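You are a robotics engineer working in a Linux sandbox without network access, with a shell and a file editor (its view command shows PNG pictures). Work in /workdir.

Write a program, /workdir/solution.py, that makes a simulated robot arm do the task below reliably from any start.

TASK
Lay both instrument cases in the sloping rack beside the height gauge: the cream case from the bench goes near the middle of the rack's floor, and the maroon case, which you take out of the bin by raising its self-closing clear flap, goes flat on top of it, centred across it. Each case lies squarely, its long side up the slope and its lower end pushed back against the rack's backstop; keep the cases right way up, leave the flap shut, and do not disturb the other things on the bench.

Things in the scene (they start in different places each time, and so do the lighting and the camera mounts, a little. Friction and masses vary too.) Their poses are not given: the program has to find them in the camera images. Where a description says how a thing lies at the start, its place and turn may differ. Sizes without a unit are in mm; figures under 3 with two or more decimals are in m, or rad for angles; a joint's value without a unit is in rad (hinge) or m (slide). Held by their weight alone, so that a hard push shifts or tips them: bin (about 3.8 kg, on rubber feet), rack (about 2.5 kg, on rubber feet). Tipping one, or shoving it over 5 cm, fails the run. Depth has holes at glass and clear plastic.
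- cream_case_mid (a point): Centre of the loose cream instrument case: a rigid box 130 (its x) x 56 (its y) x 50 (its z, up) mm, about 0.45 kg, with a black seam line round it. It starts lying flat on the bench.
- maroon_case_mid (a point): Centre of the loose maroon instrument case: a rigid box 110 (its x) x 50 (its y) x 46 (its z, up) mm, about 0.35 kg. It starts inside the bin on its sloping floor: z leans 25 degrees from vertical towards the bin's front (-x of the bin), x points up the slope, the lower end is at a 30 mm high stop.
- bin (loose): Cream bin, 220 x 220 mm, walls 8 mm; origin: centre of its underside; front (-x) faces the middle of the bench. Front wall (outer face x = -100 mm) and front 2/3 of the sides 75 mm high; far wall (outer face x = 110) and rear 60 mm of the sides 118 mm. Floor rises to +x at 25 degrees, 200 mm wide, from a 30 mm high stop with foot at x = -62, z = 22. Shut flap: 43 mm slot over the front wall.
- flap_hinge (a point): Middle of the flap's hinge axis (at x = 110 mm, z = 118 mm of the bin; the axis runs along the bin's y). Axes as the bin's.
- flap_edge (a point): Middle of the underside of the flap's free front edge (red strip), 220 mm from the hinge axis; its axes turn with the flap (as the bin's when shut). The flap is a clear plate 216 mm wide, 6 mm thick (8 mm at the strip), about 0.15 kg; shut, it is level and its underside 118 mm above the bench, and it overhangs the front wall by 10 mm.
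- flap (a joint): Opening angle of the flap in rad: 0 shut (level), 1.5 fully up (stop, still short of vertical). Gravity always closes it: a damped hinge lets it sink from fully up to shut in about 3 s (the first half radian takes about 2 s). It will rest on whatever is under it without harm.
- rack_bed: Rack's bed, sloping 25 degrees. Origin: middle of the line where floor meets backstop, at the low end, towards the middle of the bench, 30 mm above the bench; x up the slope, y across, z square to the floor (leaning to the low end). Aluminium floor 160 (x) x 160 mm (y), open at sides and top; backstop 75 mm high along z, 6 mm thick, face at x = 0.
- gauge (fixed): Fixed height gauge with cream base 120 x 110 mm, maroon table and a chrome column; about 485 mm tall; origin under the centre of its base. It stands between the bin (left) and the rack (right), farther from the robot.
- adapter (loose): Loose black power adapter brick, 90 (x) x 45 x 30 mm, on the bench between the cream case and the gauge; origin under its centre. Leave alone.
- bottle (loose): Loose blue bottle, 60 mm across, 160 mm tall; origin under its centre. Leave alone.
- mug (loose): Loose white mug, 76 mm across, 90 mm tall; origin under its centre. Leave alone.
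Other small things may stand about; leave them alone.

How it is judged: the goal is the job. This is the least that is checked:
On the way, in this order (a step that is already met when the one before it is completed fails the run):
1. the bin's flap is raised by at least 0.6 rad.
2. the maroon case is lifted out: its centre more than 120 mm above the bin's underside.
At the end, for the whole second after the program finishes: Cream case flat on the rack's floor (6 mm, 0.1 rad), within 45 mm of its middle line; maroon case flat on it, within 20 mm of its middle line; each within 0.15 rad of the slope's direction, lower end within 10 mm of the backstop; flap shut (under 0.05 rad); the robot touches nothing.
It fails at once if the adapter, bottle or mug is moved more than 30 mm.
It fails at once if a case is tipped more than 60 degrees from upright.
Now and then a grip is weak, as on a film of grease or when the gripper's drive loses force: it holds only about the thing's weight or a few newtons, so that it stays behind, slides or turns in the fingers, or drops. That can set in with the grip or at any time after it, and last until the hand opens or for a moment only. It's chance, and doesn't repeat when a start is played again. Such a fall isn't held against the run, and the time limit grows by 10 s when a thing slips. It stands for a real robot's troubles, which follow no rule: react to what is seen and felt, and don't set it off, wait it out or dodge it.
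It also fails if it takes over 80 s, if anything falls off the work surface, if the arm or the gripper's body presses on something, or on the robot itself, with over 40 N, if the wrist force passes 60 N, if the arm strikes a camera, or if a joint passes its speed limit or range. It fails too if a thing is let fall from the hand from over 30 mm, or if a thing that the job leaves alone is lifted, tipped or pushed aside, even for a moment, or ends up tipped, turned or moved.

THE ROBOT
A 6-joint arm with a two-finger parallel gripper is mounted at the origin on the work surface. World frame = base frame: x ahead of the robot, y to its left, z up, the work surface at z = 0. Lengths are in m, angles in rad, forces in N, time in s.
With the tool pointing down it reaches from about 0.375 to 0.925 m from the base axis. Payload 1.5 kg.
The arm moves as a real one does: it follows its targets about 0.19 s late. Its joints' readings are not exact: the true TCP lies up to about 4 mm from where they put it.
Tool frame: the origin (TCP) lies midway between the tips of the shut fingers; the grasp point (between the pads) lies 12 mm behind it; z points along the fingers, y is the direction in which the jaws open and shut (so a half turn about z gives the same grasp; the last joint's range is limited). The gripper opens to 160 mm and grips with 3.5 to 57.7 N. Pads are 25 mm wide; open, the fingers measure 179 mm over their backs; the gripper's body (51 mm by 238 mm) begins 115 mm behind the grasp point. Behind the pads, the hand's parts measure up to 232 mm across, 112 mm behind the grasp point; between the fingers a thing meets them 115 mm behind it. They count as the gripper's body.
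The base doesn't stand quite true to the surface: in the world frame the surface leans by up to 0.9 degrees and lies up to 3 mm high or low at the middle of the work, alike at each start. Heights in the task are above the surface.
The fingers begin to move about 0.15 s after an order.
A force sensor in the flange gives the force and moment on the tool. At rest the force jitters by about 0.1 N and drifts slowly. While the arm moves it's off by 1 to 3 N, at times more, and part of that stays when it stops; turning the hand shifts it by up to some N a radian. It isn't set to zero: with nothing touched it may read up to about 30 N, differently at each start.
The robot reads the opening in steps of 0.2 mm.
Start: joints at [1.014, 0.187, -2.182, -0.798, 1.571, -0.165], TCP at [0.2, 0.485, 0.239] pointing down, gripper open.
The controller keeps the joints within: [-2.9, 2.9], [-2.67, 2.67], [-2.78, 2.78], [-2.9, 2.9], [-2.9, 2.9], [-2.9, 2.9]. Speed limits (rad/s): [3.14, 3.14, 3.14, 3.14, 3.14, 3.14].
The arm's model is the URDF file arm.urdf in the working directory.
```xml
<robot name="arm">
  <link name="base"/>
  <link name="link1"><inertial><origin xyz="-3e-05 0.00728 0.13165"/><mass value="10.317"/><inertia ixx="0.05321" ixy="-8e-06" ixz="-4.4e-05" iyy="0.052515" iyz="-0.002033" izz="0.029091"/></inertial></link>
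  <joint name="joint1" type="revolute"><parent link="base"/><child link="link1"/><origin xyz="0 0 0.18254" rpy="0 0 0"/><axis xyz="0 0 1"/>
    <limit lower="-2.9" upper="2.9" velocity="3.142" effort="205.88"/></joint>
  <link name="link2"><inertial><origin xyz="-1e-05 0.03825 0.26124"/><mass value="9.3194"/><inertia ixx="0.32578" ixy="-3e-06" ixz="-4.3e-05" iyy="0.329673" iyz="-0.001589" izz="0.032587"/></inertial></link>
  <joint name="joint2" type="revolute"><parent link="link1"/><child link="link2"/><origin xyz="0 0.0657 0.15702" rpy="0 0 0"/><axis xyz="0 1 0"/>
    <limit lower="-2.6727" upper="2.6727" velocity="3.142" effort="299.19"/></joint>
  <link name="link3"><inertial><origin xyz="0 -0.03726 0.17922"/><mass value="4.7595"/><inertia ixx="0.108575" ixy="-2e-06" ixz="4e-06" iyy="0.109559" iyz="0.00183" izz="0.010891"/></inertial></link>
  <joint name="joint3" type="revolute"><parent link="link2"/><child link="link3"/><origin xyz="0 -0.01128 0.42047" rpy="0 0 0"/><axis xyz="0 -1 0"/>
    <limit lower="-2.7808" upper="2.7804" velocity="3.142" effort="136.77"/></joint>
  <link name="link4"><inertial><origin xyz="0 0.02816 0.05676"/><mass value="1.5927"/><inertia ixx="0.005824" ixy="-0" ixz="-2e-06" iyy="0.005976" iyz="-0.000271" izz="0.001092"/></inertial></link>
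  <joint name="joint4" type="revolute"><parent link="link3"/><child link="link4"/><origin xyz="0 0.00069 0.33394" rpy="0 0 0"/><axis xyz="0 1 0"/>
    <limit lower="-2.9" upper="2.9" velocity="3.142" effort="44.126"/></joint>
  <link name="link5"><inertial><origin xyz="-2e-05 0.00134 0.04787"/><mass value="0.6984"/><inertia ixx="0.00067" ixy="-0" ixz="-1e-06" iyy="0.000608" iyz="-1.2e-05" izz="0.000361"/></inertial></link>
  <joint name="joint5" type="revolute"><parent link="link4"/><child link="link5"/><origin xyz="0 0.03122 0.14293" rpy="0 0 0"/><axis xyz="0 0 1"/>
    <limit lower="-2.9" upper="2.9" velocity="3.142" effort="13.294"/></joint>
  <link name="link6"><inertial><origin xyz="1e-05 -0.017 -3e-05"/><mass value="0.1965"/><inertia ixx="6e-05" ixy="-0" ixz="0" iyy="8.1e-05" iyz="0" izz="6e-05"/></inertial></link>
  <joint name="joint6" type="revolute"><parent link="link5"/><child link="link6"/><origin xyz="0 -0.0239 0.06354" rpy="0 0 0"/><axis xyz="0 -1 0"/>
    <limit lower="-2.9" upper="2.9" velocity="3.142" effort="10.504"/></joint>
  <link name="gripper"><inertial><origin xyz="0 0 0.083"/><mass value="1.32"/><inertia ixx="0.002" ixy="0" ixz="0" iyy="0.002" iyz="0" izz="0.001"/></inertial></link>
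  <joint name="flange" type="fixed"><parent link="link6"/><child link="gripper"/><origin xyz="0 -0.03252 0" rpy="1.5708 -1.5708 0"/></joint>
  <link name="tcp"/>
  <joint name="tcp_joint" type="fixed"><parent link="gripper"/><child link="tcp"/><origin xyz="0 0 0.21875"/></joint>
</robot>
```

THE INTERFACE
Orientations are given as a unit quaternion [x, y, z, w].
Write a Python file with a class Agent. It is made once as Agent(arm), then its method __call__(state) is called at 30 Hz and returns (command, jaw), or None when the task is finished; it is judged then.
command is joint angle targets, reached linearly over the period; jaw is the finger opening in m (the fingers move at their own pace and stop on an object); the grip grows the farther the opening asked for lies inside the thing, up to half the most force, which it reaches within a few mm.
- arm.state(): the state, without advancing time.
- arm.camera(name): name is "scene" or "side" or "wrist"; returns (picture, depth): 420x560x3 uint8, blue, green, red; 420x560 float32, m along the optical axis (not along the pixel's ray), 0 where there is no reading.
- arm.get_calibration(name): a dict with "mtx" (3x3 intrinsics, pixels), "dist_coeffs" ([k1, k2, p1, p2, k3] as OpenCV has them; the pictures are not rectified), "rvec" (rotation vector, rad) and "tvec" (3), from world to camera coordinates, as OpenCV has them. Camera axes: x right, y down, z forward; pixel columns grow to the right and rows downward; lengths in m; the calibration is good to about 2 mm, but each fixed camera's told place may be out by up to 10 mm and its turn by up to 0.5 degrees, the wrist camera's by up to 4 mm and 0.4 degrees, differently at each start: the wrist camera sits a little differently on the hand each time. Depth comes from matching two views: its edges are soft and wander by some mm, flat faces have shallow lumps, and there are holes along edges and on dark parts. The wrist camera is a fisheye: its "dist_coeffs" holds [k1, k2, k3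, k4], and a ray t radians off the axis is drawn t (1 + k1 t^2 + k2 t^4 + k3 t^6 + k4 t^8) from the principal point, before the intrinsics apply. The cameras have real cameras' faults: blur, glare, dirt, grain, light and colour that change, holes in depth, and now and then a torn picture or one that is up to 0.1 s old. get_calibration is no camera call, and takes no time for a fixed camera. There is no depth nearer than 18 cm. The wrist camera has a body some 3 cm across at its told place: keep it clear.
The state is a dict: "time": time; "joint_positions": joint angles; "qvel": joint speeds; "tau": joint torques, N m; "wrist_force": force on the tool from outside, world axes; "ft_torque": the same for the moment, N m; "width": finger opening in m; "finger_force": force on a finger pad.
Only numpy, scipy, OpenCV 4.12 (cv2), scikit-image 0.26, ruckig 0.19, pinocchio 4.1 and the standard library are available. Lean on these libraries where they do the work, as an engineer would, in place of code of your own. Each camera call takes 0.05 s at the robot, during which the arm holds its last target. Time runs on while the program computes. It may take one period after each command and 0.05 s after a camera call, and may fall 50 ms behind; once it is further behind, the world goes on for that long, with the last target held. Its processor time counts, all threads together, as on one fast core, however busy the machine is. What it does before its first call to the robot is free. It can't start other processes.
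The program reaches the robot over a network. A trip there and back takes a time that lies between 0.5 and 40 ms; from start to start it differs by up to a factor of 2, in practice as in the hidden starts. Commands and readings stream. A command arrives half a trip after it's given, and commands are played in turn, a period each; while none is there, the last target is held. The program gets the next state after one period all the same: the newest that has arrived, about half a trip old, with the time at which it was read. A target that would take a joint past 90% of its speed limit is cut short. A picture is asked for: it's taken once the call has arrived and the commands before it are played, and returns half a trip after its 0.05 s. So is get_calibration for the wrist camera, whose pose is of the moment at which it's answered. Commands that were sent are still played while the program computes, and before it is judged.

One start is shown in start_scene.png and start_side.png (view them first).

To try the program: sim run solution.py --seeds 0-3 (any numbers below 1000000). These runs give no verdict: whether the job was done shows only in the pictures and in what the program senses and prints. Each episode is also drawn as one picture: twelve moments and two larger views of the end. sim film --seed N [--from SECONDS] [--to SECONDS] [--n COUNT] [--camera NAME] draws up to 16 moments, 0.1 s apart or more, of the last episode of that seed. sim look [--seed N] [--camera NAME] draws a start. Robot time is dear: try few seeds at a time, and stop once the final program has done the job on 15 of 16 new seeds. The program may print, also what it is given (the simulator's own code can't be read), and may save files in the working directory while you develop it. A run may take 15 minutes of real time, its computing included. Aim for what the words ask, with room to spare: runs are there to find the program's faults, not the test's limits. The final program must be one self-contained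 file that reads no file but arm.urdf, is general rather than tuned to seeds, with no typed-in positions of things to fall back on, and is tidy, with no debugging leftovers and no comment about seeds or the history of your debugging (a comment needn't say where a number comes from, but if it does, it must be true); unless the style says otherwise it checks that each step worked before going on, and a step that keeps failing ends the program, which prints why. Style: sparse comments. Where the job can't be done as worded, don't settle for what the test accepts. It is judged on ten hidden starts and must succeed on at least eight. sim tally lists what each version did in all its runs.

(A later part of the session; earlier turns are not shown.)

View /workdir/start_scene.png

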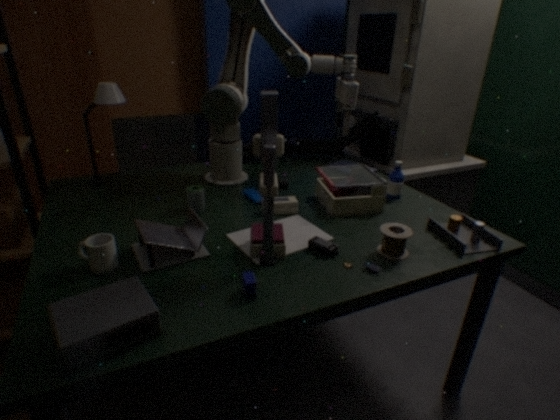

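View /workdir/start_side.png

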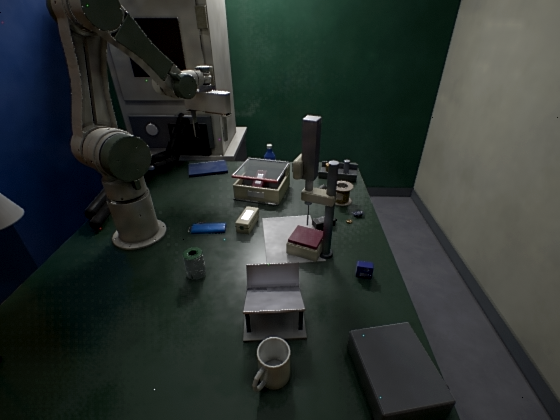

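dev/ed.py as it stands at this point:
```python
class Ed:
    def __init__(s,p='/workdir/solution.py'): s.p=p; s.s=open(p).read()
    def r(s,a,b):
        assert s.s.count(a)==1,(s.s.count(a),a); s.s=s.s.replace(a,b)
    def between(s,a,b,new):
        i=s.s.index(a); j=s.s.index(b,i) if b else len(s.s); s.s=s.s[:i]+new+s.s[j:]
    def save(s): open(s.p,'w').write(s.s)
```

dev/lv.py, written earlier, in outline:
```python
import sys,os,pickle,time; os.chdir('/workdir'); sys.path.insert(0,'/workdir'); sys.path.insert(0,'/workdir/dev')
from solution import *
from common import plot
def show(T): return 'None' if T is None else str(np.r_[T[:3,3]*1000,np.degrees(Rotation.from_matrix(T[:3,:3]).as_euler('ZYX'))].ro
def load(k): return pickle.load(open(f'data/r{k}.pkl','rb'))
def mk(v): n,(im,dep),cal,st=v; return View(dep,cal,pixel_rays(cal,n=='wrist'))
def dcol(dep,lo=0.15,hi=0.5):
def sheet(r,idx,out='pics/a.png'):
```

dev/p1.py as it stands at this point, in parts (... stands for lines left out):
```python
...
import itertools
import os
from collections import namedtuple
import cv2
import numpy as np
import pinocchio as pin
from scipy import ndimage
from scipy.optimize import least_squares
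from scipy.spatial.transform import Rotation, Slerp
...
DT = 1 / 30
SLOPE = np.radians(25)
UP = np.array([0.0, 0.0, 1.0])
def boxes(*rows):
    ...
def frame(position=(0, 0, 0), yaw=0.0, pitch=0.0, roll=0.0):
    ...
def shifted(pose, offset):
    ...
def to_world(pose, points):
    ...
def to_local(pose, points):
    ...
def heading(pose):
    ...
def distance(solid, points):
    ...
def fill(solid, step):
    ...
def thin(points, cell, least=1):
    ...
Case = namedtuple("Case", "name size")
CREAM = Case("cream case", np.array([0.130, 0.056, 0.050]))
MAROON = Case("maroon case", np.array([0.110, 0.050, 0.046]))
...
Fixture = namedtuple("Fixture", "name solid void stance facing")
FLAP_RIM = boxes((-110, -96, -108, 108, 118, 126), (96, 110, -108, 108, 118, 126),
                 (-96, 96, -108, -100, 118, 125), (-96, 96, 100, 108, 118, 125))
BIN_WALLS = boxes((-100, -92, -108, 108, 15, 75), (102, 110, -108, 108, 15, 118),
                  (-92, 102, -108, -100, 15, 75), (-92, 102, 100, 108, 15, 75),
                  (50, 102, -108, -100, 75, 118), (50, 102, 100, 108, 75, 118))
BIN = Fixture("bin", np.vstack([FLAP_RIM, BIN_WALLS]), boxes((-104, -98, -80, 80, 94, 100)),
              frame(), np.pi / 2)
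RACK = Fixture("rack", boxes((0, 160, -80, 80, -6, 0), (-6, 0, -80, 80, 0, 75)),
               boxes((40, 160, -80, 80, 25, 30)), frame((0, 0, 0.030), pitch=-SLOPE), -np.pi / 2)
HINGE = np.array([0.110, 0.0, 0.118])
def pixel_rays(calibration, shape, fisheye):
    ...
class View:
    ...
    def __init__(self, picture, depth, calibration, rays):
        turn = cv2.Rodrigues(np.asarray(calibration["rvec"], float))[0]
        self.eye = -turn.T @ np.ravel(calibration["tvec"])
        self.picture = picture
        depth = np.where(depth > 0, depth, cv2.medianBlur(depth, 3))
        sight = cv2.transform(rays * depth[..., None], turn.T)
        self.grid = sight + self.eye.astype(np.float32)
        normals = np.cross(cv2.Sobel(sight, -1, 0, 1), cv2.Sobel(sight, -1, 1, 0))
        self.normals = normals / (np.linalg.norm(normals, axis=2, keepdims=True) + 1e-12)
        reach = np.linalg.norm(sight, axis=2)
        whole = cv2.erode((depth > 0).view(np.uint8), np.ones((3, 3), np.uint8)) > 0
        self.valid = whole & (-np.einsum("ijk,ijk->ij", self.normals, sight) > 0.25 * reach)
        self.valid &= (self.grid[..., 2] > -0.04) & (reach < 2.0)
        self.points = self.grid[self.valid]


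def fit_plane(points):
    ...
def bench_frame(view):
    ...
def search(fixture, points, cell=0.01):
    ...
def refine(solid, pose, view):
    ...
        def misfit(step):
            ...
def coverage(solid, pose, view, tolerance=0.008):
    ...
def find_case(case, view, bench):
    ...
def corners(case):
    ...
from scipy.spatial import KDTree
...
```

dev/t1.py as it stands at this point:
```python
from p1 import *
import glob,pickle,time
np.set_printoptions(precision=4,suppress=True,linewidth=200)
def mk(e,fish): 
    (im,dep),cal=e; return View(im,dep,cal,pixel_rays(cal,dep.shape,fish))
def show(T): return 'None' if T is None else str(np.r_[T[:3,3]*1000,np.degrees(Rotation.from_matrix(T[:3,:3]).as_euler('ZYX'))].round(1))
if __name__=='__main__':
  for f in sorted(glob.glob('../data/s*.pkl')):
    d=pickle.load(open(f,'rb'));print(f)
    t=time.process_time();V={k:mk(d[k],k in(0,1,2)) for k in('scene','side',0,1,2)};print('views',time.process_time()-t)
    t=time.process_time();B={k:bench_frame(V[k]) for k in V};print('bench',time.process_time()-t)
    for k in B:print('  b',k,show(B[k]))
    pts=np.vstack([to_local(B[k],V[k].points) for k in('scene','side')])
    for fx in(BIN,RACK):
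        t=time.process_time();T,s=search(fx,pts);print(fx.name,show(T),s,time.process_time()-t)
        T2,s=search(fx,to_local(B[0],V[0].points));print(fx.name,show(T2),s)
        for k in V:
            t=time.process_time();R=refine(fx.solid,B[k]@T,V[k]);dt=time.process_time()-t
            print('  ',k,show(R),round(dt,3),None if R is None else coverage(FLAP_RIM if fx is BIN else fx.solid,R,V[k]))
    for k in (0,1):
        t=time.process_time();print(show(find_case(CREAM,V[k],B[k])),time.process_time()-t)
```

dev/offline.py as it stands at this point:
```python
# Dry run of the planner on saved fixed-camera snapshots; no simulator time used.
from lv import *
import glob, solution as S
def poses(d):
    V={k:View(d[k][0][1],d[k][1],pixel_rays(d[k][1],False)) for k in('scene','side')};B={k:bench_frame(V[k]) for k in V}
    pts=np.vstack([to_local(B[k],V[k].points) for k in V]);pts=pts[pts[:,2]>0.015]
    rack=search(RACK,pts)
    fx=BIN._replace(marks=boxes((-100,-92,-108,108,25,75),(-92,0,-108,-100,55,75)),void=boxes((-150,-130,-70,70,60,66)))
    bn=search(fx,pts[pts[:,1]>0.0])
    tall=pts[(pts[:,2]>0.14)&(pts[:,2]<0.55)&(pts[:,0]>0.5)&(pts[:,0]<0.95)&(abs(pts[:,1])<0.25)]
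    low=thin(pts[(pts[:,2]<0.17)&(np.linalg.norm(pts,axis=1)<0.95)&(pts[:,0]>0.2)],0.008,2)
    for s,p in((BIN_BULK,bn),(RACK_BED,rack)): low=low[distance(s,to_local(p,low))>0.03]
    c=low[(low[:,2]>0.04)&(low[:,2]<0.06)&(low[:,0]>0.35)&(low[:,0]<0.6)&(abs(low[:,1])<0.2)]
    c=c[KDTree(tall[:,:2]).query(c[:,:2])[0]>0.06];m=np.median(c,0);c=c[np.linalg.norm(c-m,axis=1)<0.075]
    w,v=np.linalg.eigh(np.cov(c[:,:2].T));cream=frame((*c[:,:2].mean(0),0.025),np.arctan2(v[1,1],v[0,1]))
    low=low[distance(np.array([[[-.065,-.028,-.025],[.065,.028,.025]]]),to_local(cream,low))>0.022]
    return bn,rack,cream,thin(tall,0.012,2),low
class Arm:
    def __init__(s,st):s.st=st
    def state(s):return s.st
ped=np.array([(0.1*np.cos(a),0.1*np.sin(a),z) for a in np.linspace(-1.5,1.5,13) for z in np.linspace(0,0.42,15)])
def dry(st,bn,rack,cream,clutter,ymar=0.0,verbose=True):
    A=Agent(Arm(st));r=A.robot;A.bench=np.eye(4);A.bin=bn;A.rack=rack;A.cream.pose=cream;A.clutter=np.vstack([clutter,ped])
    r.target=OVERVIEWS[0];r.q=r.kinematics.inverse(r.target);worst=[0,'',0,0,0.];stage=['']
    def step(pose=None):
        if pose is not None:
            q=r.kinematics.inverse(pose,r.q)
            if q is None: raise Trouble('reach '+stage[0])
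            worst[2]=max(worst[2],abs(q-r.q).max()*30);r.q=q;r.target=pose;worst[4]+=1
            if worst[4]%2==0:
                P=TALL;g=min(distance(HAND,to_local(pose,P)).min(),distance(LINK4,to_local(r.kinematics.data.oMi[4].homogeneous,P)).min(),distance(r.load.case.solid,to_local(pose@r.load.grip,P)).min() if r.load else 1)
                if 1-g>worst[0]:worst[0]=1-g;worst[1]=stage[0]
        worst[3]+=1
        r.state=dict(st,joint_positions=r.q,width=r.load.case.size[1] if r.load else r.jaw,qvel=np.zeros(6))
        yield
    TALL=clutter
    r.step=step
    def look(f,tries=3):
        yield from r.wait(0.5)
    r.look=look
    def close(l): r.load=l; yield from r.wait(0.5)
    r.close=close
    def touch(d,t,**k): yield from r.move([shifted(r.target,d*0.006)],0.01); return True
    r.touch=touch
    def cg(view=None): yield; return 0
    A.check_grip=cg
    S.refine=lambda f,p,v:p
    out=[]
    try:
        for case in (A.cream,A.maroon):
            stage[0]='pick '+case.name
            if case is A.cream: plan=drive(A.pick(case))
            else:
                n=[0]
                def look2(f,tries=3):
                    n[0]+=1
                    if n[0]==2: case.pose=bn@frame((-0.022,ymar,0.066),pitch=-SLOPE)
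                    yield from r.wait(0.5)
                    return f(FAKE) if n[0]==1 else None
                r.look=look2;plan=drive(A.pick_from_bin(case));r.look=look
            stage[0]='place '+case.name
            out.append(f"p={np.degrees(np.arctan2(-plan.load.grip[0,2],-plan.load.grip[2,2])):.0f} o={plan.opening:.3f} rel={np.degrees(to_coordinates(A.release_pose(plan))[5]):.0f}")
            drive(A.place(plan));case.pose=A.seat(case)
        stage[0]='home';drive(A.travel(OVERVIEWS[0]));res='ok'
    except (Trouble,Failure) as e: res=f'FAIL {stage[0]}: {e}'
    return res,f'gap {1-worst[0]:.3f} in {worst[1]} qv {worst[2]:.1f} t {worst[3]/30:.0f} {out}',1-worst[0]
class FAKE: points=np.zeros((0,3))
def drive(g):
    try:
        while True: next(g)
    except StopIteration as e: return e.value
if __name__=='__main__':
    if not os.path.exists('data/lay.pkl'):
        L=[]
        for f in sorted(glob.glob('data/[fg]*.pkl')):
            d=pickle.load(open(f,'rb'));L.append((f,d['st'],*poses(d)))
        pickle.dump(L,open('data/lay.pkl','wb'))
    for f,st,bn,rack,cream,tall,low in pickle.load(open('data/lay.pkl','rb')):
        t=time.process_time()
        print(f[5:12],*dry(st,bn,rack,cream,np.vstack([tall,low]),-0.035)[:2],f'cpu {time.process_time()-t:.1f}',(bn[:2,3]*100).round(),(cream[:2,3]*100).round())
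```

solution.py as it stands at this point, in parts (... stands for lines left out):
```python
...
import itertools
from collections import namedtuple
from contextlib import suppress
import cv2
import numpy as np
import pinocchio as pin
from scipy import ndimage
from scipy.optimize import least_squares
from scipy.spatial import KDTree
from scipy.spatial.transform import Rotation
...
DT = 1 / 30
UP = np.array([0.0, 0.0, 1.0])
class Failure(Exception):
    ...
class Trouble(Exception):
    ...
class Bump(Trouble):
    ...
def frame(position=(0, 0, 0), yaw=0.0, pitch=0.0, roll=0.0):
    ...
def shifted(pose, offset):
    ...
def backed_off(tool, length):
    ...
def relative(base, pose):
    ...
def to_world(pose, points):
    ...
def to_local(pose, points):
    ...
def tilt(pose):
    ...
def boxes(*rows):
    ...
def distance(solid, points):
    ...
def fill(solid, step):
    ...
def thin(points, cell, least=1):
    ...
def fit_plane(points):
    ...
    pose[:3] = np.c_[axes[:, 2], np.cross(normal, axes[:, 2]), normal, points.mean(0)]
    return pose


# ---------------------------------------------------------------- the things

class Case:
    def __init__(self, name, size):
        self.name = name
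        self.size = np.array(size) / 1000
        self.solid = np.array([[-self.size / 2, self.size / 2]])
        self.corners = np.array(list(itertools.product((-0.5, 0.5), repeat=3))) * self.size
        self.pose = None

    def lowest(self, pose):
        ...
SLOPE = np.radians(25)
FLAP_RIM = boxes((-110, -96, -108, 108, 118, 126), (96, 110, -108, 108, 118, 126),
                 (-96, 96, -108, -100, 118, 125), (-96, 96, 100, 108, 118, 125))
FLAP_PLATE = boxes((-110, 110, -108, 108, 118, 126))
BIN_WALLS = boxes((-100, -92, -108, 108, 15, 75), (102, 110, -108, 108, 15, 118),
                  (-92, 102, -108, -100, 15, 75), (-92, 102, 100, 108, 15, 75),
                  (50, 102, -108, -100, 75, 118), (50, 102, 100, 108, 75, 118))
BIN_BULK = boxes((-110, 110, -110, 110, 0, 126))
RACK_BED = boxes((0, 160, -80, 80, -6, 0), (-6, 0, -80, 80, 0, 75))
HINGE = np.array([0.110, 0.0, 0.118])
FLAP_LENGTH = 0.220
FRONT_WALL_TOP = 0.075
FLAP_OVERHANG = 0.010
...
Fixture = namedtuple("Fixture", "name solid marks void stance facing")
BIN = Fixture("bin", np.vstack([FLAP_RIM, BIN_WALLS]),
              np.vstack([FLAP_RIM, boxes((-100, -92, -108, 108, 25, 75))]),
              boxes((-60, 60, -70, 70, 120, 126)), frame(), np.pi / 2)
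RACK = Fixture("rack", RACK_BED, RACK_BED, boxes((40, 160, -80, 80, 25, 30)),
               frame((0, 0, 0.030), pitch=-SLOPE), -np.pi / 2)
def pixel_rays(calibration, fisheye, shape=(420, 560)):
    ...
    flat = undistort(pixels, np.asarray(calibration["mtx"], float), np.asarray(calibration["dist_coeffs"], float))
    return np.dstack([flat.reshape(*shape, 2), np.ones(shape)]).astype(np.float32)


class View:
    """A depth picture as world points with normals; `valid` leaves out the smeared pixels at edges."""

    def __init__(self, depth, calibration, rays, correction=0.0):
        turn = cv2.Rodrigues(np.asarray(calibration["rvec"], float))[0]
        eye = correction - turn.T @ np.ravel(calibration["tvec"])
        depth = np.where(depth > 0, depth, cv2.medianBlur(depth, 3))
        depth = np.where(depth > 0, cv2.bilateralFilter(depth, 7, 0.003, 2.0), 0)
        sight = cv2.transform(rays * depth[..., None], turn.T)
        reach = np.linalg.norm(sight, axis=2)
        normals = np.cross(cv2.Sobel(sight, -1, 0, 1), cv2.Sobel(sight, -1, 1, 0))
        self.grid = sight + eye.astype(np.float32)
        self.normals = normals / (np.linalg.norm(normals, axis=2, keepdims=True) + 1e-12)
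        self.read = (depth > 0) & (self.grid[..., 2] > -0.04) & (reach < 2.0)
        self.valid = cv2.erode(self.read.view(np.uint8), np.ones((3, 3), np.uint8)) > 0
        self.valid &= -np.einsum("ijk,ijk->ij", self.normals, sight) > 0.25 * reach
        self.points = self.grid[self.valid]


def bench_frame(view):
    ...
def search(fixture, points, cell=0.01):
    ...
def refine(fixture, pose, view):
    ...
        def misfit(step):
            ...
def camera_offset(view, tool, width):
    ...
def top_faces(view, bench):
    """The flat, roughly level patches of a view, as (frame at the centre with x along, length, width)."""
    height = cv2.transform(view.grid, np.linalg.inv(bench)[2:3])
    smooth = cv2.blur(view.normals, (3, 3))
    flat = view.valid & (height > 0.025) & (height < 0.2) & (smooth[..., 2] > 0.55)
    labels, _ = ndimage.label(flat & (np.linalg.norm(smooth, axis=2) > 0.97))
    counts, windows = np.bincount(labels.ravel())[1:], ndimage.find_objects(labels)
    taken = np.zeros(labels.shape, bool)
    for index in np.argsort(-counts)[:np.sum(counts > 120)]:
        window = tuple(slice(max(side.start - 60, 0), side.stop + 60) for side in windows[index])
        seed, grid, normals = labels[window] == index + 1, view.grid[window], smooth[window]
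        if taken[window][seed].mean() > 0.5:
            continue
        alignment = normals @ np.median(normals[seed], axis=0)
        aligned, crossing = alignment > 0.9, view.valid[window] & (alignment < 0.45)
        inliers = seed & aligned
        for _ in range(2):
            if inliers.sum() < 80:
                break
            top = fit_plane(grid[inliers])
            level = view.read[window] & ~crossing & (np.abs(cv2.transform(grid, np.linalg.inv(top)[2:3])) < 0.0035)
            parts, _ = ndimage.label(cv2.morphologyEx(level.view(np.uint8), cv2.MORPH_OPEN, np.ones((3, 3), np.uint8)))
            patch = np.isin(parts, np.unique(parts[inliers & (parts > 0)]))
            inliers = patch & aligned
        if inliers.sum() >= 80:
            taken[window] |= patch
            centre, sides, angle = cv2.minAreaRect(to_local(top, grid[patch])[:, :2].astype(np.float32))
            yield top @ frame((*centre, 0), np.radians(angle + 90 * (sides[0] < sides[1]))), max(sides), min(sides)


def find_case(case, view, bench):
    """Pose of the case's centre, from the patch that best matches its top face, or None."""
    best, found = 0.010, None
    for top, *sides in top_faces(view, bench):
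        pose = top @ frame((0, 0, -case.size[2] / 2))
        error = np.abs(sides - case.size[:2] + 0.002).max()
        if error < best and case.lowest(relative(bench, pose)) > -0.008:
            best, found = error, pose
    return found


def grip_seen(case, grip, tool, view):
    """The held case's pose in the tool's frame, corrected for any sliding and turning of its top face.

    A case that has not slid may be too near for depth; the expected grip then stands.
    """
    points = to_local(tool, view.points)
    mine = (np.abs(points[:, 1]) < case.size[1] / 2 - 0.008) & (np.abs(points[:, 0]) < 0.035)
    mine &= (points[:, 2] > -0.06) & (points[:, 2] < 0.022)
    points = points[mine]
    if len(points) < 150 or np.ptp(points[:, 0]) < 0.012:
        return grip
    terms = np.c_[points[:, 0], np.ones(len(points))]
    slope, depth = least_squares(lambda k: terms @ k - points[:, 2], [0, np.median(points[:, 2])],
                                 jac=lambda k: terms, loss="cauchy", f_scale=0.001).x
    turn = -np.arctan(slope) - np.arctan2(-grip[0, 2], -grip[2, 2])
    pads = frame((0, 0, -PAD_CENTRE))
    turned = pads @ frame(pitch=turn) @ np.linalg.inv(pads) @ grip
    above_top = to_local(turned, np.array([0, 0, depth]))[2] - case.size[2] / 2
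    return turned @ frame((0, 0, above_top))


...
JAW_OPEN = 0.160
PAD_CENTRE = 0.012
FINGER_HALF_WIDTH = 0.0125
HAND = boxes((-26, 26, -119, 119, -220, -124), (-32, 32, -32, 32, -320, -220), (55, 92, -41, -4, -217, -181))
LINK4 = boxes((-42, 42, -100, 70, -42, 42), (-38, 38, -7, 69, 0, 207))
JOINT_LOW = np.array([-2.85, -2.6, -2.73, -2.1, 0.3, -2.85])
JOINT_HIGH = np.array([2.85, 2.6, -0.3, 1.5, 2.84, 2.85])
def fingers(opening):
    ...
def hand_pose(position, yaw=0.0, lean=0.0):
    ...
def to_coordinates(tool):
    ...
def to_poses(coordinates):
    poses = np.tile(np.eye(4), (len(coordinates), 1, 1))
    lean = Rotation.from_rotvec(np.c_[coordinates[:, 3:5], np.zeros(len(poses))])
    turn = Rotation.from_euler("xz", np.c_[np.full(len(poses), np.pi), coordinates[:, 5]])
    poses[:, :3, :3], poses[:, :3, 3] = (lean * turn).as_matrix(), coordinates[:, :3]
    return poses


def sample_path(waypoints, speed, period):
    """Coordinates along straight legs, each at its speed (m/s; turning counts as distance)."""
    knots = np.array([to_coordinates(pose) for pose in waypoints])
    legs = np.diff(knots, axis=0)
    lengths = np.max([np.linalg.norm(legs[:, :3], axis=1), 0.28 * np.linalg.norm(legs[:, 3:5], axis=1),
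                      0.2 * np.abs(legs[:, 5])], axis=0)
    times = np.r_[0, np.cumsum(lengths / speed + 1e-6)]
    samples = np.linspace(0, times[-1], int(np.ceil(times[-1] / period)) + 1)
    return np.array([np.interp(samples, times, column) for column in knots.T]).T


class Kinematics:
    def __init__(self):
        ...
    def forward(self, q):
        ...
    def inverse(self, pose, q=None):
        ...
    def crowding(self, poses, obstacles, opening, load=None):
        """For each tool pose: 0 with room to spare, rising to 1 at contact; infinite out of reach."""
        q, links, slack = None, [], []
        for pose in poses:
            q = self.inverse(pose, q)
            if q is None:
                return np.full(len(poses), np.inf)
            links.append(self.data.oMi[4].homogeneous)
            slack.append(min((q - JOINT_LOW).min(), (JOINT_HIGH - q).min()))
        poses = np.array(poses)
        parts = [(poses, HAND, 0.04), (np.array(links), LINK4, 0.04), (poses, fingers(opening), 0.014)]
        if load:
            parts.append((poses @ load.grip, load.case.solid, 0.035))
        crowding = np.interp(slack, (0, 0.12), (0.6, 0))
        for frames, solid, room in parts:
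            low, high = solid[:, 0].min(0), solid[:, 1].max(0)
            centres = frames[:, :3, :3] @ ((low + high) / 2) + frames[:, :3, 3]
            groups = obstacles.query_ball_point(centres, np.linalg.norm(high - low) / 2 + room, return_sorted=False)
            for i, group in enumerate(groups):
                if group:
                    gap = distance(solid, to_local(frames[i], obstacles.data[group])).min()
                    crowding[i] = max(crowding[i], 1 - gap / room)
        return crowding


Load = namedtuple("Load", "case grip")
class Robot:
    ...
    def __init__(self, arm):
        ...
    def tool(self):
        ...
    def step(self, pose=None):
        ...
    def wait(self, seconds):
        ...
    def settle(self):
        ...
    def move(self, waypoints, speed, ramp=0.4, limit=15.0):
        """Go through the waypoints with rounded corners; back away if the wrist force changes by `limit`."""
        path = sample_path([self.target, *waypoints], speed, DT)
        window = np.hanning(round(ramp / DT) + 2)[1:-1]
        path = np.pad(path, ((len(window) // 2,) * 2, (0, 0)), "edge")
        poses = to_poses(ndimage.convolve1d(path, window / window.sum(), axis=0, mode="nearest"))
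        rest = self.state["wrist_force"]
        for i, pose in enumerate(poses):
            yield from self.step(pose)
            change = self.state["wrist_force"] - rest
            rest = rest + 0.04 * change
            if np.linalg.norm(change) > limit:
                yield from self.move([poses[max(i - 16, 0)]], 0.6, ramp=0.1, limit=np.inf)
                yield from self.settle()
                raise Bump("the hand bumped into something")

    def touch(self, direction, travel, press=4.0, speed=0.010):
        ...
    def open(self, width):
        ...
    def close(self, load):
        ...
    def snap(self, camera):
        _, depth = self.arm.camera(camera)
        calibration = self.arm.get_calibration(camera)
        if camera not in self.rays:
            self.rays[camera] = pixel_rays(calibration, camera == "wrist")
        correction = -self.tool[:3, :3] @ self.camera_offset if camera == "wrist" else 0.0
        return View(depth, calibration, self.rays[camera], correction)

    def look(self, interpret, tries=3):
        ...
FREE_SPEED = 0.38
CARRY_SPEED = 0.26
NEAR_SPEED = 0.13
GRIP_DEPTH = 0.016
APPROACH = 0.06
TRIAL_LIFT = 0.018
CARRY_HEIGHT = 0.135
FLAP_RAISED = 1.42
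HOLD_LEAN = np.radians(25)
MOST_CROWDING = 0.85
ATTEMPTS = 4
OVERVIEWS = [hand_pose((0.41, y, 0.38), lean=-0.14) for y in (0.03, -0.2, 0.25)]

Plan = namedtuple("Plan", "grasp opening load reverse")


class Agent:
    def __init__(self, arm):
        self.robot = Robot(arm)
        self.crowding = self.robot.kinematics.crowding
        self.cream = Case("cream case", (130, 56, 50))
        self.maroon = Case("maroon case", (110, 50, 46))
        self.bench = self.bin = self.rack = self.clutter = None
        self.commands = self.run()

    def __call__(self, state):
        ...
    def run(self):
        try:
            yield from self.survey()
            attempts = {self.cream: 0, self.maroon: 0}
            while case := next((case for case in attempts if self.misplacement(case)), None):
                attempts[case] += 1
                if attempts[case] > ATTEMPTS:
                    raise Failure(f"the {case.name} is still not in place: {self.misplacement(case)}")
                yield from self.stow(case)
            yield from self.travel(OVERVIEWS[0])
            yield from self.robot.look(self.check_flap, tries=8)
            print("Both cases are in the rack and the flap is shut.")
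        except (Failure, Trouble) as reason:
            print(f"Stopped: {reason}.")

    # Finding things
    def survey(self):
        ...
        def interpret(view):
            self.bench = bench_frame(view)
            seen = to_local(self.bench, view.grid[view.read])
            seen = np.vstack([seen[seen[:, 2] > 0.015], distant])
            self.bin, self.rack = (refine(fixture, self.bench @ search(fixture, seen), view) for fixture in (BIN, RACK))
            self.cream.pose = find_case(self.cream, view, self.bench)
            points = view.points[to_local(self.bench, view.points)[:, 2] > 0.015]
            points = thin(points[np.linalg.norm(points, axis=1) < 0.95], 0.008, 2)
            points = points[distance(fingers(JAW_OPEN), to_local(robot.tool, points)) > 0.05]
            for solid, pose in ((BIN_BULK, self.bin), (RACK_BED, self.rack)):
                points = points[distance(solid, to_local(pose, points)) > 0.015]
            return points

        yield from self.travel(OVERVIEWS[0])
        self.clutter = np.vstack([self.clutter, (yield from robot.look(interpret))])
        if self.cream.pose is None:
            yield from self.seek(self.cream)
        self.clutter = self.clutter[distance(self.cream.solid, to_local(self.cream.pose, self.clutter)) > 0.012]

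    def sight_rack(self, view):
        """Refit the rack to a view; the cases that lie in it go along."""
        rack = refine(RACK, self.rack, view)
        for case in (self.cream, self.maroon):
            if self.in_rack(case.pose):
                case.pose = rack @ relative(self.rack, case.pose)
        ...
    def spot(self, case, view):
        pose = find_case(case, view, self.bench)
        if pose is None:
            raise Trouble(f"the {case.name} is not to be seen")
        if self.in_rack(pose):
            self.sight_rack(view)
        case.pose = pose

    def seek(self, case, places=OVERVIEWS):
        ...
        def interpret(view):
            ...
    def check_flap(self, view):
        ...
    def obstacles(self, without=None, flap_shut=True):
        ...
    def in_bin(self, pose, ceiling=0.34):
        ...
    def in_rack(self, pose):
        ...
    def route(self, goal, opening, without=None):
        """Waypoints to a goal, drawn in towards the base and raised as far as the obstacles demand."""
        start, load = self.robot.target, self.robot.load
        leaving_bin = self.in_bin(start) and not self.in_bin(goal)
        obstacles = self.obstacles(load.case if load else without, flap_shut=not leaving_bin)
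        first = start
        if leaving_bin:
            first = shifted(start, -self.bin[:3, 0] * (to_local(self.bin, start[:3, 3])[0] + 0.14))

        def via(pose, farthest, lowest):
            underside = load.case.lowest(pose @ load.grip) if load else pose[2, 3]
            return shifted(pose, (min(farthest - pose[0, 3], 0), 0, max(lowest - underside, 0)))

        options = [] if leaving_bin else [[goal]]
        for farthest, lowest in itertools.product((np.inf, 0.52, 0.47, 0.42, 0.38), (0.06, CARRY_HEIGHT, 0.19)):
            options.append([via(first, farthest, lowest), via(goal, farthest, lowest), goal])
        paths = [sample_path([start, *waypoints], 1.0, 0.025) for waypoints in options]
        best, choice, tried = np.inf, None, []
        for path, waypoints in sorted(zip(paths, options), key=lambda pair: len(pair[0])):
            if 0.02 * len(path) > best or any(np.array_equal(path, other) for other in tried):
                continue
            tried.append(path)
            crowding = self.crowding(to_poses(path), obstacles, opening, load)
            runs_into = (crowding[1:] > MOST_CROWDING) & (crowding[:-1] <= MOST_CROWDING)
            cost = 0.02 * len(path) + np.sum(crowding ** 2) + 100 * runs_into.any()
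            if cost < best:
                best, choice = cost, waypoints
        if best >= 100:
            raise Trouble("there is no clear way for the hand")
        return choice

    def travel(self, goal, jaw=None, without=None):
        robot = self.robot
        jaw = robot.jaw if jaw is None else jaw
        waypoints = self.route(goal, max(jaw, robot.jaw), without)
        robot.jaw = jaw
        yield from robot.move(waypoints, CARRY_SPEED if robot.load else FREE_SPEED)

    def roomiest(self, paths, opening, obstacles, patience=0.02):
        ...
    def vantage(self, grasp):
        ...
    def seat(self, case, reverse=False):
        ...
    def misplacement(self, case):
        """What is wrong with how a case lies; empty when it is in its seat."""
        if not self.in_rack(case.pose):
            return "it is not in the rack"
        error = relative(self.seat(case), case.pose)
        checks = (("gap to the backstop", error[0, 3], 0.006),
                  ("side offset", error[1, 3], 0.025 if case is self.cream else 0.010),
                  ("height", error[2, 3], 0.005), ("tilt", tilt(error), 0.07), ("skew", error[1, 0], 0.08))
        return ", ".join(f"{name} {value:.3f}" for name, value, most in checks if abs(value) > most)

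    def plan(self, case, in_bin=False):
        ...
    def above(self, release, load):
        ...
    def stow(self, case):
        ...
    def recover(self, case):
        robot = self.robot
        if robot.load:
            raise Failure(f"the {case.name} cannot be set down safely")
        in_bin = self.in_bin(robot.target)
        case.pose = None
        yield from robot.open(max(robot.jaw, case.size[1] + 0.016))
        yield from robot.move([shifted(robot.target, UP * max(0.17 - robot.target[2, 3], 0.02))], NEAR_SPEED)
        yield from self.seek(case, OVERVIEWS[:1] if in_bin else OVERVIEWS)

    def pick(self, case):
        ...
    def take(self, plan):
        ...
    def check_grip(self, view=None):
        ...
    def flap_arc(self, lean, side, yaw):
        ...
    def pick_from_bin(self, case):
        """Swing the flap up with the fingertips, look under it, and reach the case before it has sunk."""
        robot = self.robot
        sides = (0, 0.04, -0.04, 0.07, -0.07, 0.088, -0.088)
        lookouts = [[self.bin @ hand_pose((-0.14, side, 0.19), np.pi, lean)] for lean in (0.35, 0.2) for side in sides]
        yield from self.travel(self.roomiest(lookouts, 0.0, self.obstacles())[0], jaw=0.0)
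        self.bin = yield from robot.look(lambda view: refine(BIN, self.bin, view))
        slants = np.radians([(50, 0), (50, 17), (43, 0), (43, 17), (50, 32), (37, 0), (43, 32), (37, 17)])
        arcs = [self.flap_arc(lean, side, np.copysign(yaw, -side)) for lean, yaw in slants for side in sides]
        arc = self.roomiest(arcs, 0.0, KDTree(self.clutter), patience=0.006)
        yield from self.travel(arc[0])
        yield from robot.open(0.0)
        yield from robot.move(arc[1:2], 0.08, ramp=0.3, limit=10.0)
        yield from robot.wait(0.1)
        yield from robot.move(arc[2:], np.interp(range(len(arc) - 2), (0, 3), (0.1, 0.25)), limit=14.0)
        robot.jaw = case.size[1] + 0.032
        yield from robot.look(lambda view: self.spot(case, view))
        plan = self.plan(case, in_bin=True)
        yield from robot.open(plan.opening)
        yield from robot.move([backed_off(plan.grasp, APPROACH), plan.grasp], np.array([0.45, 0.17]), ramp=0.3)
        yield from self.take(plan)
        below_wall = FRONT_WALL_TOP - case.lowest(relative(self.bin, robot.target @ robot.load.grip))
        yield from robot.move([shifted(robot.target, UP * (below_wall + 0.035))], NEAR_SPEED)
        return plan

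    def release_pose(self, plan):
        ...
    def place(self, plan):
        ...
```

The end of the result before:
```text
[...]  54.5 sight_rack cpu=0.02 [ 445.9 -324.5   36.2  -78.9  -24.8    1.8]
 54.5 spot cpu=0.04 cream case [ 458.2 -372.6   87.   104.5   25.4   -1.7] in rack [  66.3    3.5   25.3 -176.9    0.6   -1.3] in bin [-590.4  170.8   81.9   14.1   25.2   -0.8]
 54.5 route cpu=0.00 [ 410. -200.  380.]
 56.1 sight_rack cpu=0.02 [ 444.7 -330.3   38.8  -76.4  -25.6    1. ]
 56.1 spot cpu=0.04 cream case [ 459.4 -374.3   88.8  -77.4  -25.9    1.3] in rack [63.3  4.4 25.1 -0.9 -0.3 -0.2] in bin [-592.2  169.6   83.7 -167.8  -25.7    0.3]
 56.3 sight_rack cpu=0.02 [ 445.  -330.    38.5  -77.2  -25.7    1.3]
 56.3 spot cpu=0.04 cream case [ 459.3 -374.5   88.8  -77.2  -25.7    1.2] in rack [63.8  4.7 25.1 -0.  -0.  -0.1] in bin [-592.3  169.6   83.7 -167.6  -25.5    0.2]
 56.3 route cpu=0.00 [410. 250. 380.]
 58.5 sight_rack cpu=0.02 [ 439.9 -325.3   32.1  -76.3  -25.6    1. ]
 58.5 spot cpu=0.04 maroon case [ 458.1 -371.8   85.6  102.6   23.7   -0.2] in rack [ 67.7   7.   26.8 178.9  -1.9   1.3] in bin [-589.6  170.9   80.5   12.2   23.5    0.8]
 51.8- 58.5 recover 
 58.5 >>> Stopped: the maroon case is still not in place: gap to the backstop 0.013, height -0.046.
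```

```bash
cd /workdir; python3 - <<'E'
import sys; sys.path.insert(0,'dev')
from ed import Ed
e=Ed()
e.r('''    def __init__(self, name, size):
        self.name = name
''','''    def __init__(self, name, size, red):
        self.name, self.red = name, red
''')
e.r('''    def __init__(self, depth, calibration, rays, correction=0.0):''','''    def __init__(self, picture, depth, calibration, rays, correction=0.0):''')
e.r('''        self.grid = sight + eye''','''        self.picture = picture
        self.grid = sight + eye''')
e.r("        _, depth = self.arm.camera(camera)","        picture, depth = self.arm.camera(camera)")
e.r("return View(depth,","return View(picture, depth,")
e.r('''as (frame at the centre with x along, length, width)."""''','''as (frame at the centre with x along, sides, redness)."""''')
e.r('''            yield top @ frame((*centre, 0), np.radians(angle + 90 * (sides[0] < sides[1]))), max(sides), min(sides)
''','''            blue, green, red = cv2.blur(view.picture[window], (3, 3))[inliers].T + 1.0
            redness = np.percentile((red + blue - 2 * green) / (red + green + blue), 75)
            yield top @ frame((*centre, 0), np.radians(angle + 90 * (sides[0] < sides[1]))), np.sort(sides)[::-1], redness
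''')
e.between("def find_case","def grip_seen",'''def find_case(case, view, bench, others):
    """Pose of the case's centre, from the patch that best matches its top face, or None.

    `others` are points of the other things: the case cannot be where they are.
    """
    best, found = 0.010, None
    core = case.solid + [[0.008, 0.008, 0.008], [-0.008, -0.008, 0.005]]
    for top, sides, redness in top_faces(view, bench):
        pose = top @ frame((0, 0, -case.size[2] / 2))
        error = np.abs(sides - case.size[:2] + 0.002).max()
        if (error < best and (redness > 0.14) == case.red and case.lowest(relative(bench, pose)) > -0.008
                and np.sum(distance(core, to_local(pose, others)) == 0) < 10):
            best, found = error, pose
    return found


''')
e.r('''(130, 56, 50))''','''(130, 56, 50), red=False)''')
e.r('''(110, 50, 46))''','''(110, 50, 46), red=True)''')
e.r("self.cream.pose = find_case(self.cream, view, self.bench)","self.cream.pose = find_case(self.cream, view, self.bench, self.obstacles(self.cream).data)")
e.r("pose = find_case(case, view, self.bench)","pose = find_case(case, view, self.bench, self.obstacles(case, flap_shut=False).data)")
e.r('''        yield from self.travel(OVERVIEWS[0])
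        self.clutter = np.vstack([self.clutter, (yield from robot.look(interpret))])
        if self.cream.pose is None:
            yield from self.seek(self.cream)
        self.clutter = self.clutter[distance(self.cream.solid, to_local(self.cream.pose, self.clutter)) > 0.012]
''','''        yield from self.travel(OVERVIEWS[0])
        low = yield from robot.look(interpret)
        if self.cream.pose is None:
            yield from self.seek(self.cream)
        low = low[distance(self.cream.solid, to_local(self.cream.pose, low)) > 0.012]
        self.clutter = np.vstack([self.clutter, low])
''')
# paths in coordinates
e.r('''def sample_path(waypoints, speed, period):
    """Coordinates along straight legs, each at its speed (m/s; turning counts as distance)."""
    knots = np.array([to_coordinates(pose) for pose in waypoints])
''','''def sample_path(knots, speed, period):
    """Coordinates along straight legs between knots, each at its speed (m/s; turning counts as distance)."""
''')
e.r("path = sample_path([self.target, *waypoints], speed, DT)","path = sample_path(np.array([to_coordinates(pose) for pose in (self.target, *waypoints)]), speed, DT)")
e.between('''        """For each tool pose: 0 with''',"        for frames, solid, room in parts",'''        """For each tool pose: 0 with room to spare, rising to 1 at contact or out of reach."""
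        q, poses = None, np.array(poses)
        links, crowding = poses.copy(), np.ones(len(poses))
        for i, pose in enumerate(poses):
            q = self.inverse(pose, q)
            if q is not None:
                links[i] = self.data.oMi[4].homogeneous
                crowding[i] = max(0.6 - 5 * np.minimum(q - JOINT_LOW, JOINT_HIGH - q).min(), 0)
        parts = [(poses, HAND, 0.04), (links, LINK4, 0.04), (poses, fingers(opening), 0.014)]
        if load:
            parts.append((poses @ load.grip, load.case.solid, 0.035))
            crowding = np.maximum(crowding, np.interp([tilt(pose) for pose in poses @ load.grip], (0.6, 0.9), (0, 1)))
''')
e.between("        options = [] if leaving_bin","    def travel(",'''        def assess(knots):
            crowding = self.crowding(to_poses(sample_path(knots, 1.0, 0.025)), obstacles, opening, load)
            runs_into = (crowding[1:] > MOST_CROWDING) & (crowding[:-1] <= MOST_CROWDING)
            cost = np.sum(0.02 + crowding ** 2 + crowding ** 6) + 100 * runs_into.any()
            return Route(cost, crowding.max() - max(crowding[0], crowding[-1], 0.3), knots)

        best = None
        for farthest, lowest in itertools.product((np.inf, 0.52, 0.47, 0.42, 0.38), (0.06, CARRY_HEIGHT, 0.19)):
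            waypoints = (start, via(first, farthest, lowest), via(goal, farthest, lowest), goal)
            option = assess(np.array([to_coordinates(pose) for pose in waypoints]))
            best = option if best is None or option.cost < best.cost else best
        # Where that is still tight, jiggle the middle of the route; the way out of the bin stays as it is.
        best = best._replace(knots=np.insert(best.knots, 2, best.knots[1:3].mean(0), axis=0))
        random = np.random.default_rng(0)
        spread = np.array([0.03, 0.03, 0.03, 0.1, 0.1, 0.3])
        for count in range(300):
            if best.cost < 100 and (best.squeeze < 0.1 or count > 80):
                break
            knots = best.knots.copy()
            knots[random.integers(1 + leaving_bin, 4)] += random.normal(0, spread) * (random.random(6) < 0.5)
            if knots[1:4, 2].min() > 0.06:
                best = min(best, assess(knots), key=lambda route: route.cost)
        if best.cost >= 100:
            raise Trouble("there is no clear way for the hand")
        return to_poses(best.knots[1:])

''')
e.r('''Plan = namedtuple("Plan", "grasp opening load reverse")
''','''Plan = namedtuple("Plan", "grasp opening load reverse")
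Route = namedtuple("Route", "cost squeeze knots")
''')
e.r('''("gap to the backstop", error[0, 3], 0.006)''','''("gap to the backstop", max(error[0, 3], 0), 0.006)''')
e.r("in_bin = self.in_bin(robot.target)\n","in_bin = self.in_bin(robot.target, ceiling=0.2)\n")
e.r('''        lookouts = [[self.bin @ hand_pose((-0.14, side, 0.19), np.pi, lean)] for lean in (0.35, 0.2) for side in sides]
''','''        lookouts = [[self.bin @ hand_pose((-0.14, 1.6 * side, 0.19), np.pi, lean)]
                    for side in sides for lean in (0.35, 0.2)]
''')
e.save()
h=Ed('/workdir/dev/lv.py');h.r("View(dep","View(im,dep");h.save()
h=Ed('/workdir/dev/offline.py');h.r("View(d[k][0][1]","View(*d[k][0]");h.save()
E
cd dev; python3 -c "
from lv import *
for k in (551960,572231):
 r=load(k);b=r['model']['bench']
 for i,v in enumerate(r['views'][:16]):
  if i<3: continue
  for top,(l,w),red in top_faces(mk(v),b):
    if 0.1<l<0.14 and w<0.07 and w>0.04: print(i,show(top),round(l,4),round(w,4),round(red,2))
"; OMP_NUM_THREADS=1 python3 offline.py | cut -c1-150; python3 -c "
from lv import *
traces(load(551960),20,33)"
```

View /workdir/pics/b.png

```text
3 [478.1 -63.4  53.7 129.    1.    0.1] 0.1266 0.0555 -0.02
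4 [480.9 -61.   54.5 129.1   0.9  -0.4] 0.1258 0.0541 -0.01
7 [ 614.5 -240.   109.4   87.8   25.4   -1. ] 0.1295 0.0556 0.0
9 [437.4 161.4  90.   68.5 -25.    0.1] 0.1075 0.0475 0.27
12 [ 622.5 -221.3  148.7   87.4   25.6   -2.1] 0.1077 0.0477 0.27
13 [ 615.5 -216.4  147.3  -91.7  -25.2    1. ] 0.1066 0.0478 0.31
3 [ 443.3  -84.4   55.1 -110.9    0.2    1.1] 0.1263 0.0533 0.04
4 [443.1 -91.4  55.1  68.4   0.2  -0.9] 0.1274 0.0533 0.04
5 [444.1 -89.6  72.2  68.3   0.2  -0.8] 0.1243 0.0565 0.04
7 [ 457.4 -367.4  112.5  -77.1  -26.     1. ] 0.1279 0.0541 0.04
8 [ 454.4 -363.5  109.7  103.4   24.8   -2. ] 0.1257 0.0541 0.04
9 [ 454.5 -362.8  109.5  103.9   24.6   -1.1] 0.1234 0.0525 0.04
10 [ 456.5 -363.5  111.2  103.5   25.8   -1.2] 0.1293 0.0549 0.04
11 [ 455.1 -363.7  110.8  -76.9  -25.7    1.8] 0.1293 0.0528 0.04
12 [ 455.  -363.2  106.5  -76.5  -24.8   -0. ] 0.1148 0.0524 0.05
12 [ 515.3 -395.7   73.7  -77.9  -25.    -0.8] 0.1213 0.0481 0.05
13 [ 455.3 -363.5  109.7  -77.4  -24.9    2. ] 0.1245 0.0526 0.04
14 [ 457.  -362.7  110.8  -76.8  -25.9    1.3] 0.1292 0.0539 0.03
15 [ 456.4 -362.9  110.8  -78.1  -25.8    1.8] 0.1302 0.0562 0.03
f539425 ok gap 0.022 in pick cream case qv 2.0 t 31 ['p=-0 o=0.072 rel=-85', 'p=-0 o=0.082 rel=-85'] cpu 0.5 [45. 28.] [56.  1.]
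f551603 ok gap 0.039 in place cream case qv 2.3 t 34 ['p=-12 o=0.088 rel=110', 'p=-12 o=0.082 rel=110'] cpu 0.4 [45. 26.] [47.  2.]
f551960 ok gap 0.027 in place maroon case qv 2.0 t 34 ['p=12 o=0.088 rel=-95', 'p=-24 o=0.082 rel=85'] cpu 0.5 [46. 17.] [48. -8.]
f555185 ok gap 0.036 in pick maroon case qv 1.7 t 31 ['p=12 o=0.088 rel=-70', 'p=12 o=0.082 rel=-70'] cpu 0.4 [57. 25.] [49.  2.]
f556511 ok gap 0.045 in pick cream case qv 2.3 t 33 ['p=-12 o=0.088 rel=110', 'p=-0 o=0.082 rel=-70'] cpu 0.4 [45. 29.] [ 54. -12.]
f557120 ok gap 0.029 in pick maroon case qv 2.3 t 33 ['p=12 o=0.072 rel=-80', 'p=-12 o=0.082 rel=100'] cpu 0.5 [50. 23.] [45.  2.]
f565569 FAIL pick maroon case: there is no room for the hand gap 0.014 in pick cream case qv 1.1 t 15 ['p=12 o=0.072 rel=-70'] cpu 0.4 [68. 15.] [48. 
f567553 ok gap 0.047 in place maroon case qv 2.0 t 32 ['p=-0 o=0.088 rel=95', 'p=-0 o=0.082 rel=-85'] cpu 0.4 [49. 20.] [46. -4.]
f570607 ok gap 0.037 in place maroon case qv 1.9 t 32 ['p=-0 o=0.088 rel=90', 'p=-0 o=0.082 rel=-90'] cpu 0.4 [51. 17.] [49. -9.]
f571380 ok gap 0.038 in pick maroon case qv 1.4 t 31 ['p=-0 o=0.088 rel=-90', 'p=-0 o=0.082 rel=-90'] cpu 0.4 [56. 22.] [ 42. -13.]
f571916 ok gap 0.027 in pick maroon case qv 1.7 t 32 ['p=-0 o=0.088 rel=-95', 'p=-0 o=0.082 rel=-95'] cpu 0.4 [52. 30.] [45. -1.]
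f572147 ok gap 0.022 in pick cream case qv 2.1 t 32 ['p=-0 o=0.088 rel=100', 'p=-0 o=0.082 rel=-80'] cpu 0.4 [56. 31.] [45.  3.]
f572231 ok gap 0.015 in pick maroon case qv 2.3 t 34 ['p=-12 o=0.088 rel=105', 'p=-0 o=0.082 rel=-75'] cpu 0.6 [61. 21.] [ 44. -10.]
f573140 ok gap 0.032 in place cream case qv 1.8 t 32 ['p=-12 o=0.080 rel=-90', 'p=-0 o=0.082 rel=-90'] cpu 0.5 [43. 29.] [53. -6.]
f576068 ok gap 0.034 in place cream case qv 1.8 t 34 ['p=-0 o=0.088 rel=-85', 'p=12 o=0.082 rel=-85'] cpu 0.4 [64. 22.] [44.  2.]
f579907 ok gap 0.033 in place cream case qv 1.7 t 33 ['p=12 o=0.088 rel=-80', 'p=12 o=0.082 rel=-80'] cpu 0.5 [58. 22.] [54. -0.]
f580597 ok gap 0.031 in place maroon case qv 1.6 t 31 ['p=12 o=0.088 rel=-70', 'p=12 o=0.082 rel=-70'] cpu 0.4 [54. 32.] [50.  6.]
f580860 ok gap 0.024 in pick maroon case qv 2.1 t 34 ['p=-0 o=0.088 rel=105', 'p=12 o=0.082 rel=-75'] cpu 0.5 [49. 27.] [48. -2.]
f588475 ok gap 0.031 in pick maroon case qv 2.3 t 33 ['p=-0 o=0.088 rel=-90', 'p=-12 o=0.082 rel=90'] cpu 0.5 [55. 29.] [48. -1.]
f591394 ok gap 0.051 in place cream case qv 2.1 t 33 ['p=12 o=0.080 rel=-70', 'p=-12 o=0.082 rel=110'] cpu 0.5 [39. 39.] [48. 13.]
g0.pkl ok gap 0.023 in pick maroon case qv 1.6 t 32 ['p=-0 o=0.088 rel=-75', 'p=-0 o=0.082 rel=-75'] cpu 0.4 [52. 29.] [50. -9.]
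g1.pkl ok gap 0.043 in place cream case qv 1.4 t 33 ['p=-0 o=0.088 rel=-90', 'p=-0 o=0.082 rel=-90'] cpu 0.4 [50. 38.] [45. 11.]
g2.pkl ok gap 0.028 in place maroon case qv 2.1 t 33 ['p=-12 o=0.088 rel=95', 'p=-0 o=0.082 rel=-85'] cpu 0.5 [60. 23.] [54. -5.]
g3.pkl ok gap 0.032 in home qv 2.1 t 33 ['p=-0 o=0.088 rel=85', 'p=-0 o=0.082 rel=-95'] cpu 0.4 [42. 36.] [50.  8.]
g4.pkl ok gap 0.039 in place cream case qv 2.2 t 32 ['p=-12 o=0.088 rel=95', 'p=-0 o=0.082 rel=-85'] cpu 0.4 [50. 33.] [54. -2.]
g5.pkl ok gap 0.050 in place maroon case qv 1.4 t 32 ['p=-0 o=0.080 rel=-95', 'p=-0 o=0.082 rel=-95'] cpu 0.4 [54. 18.] [53. -4.]
```

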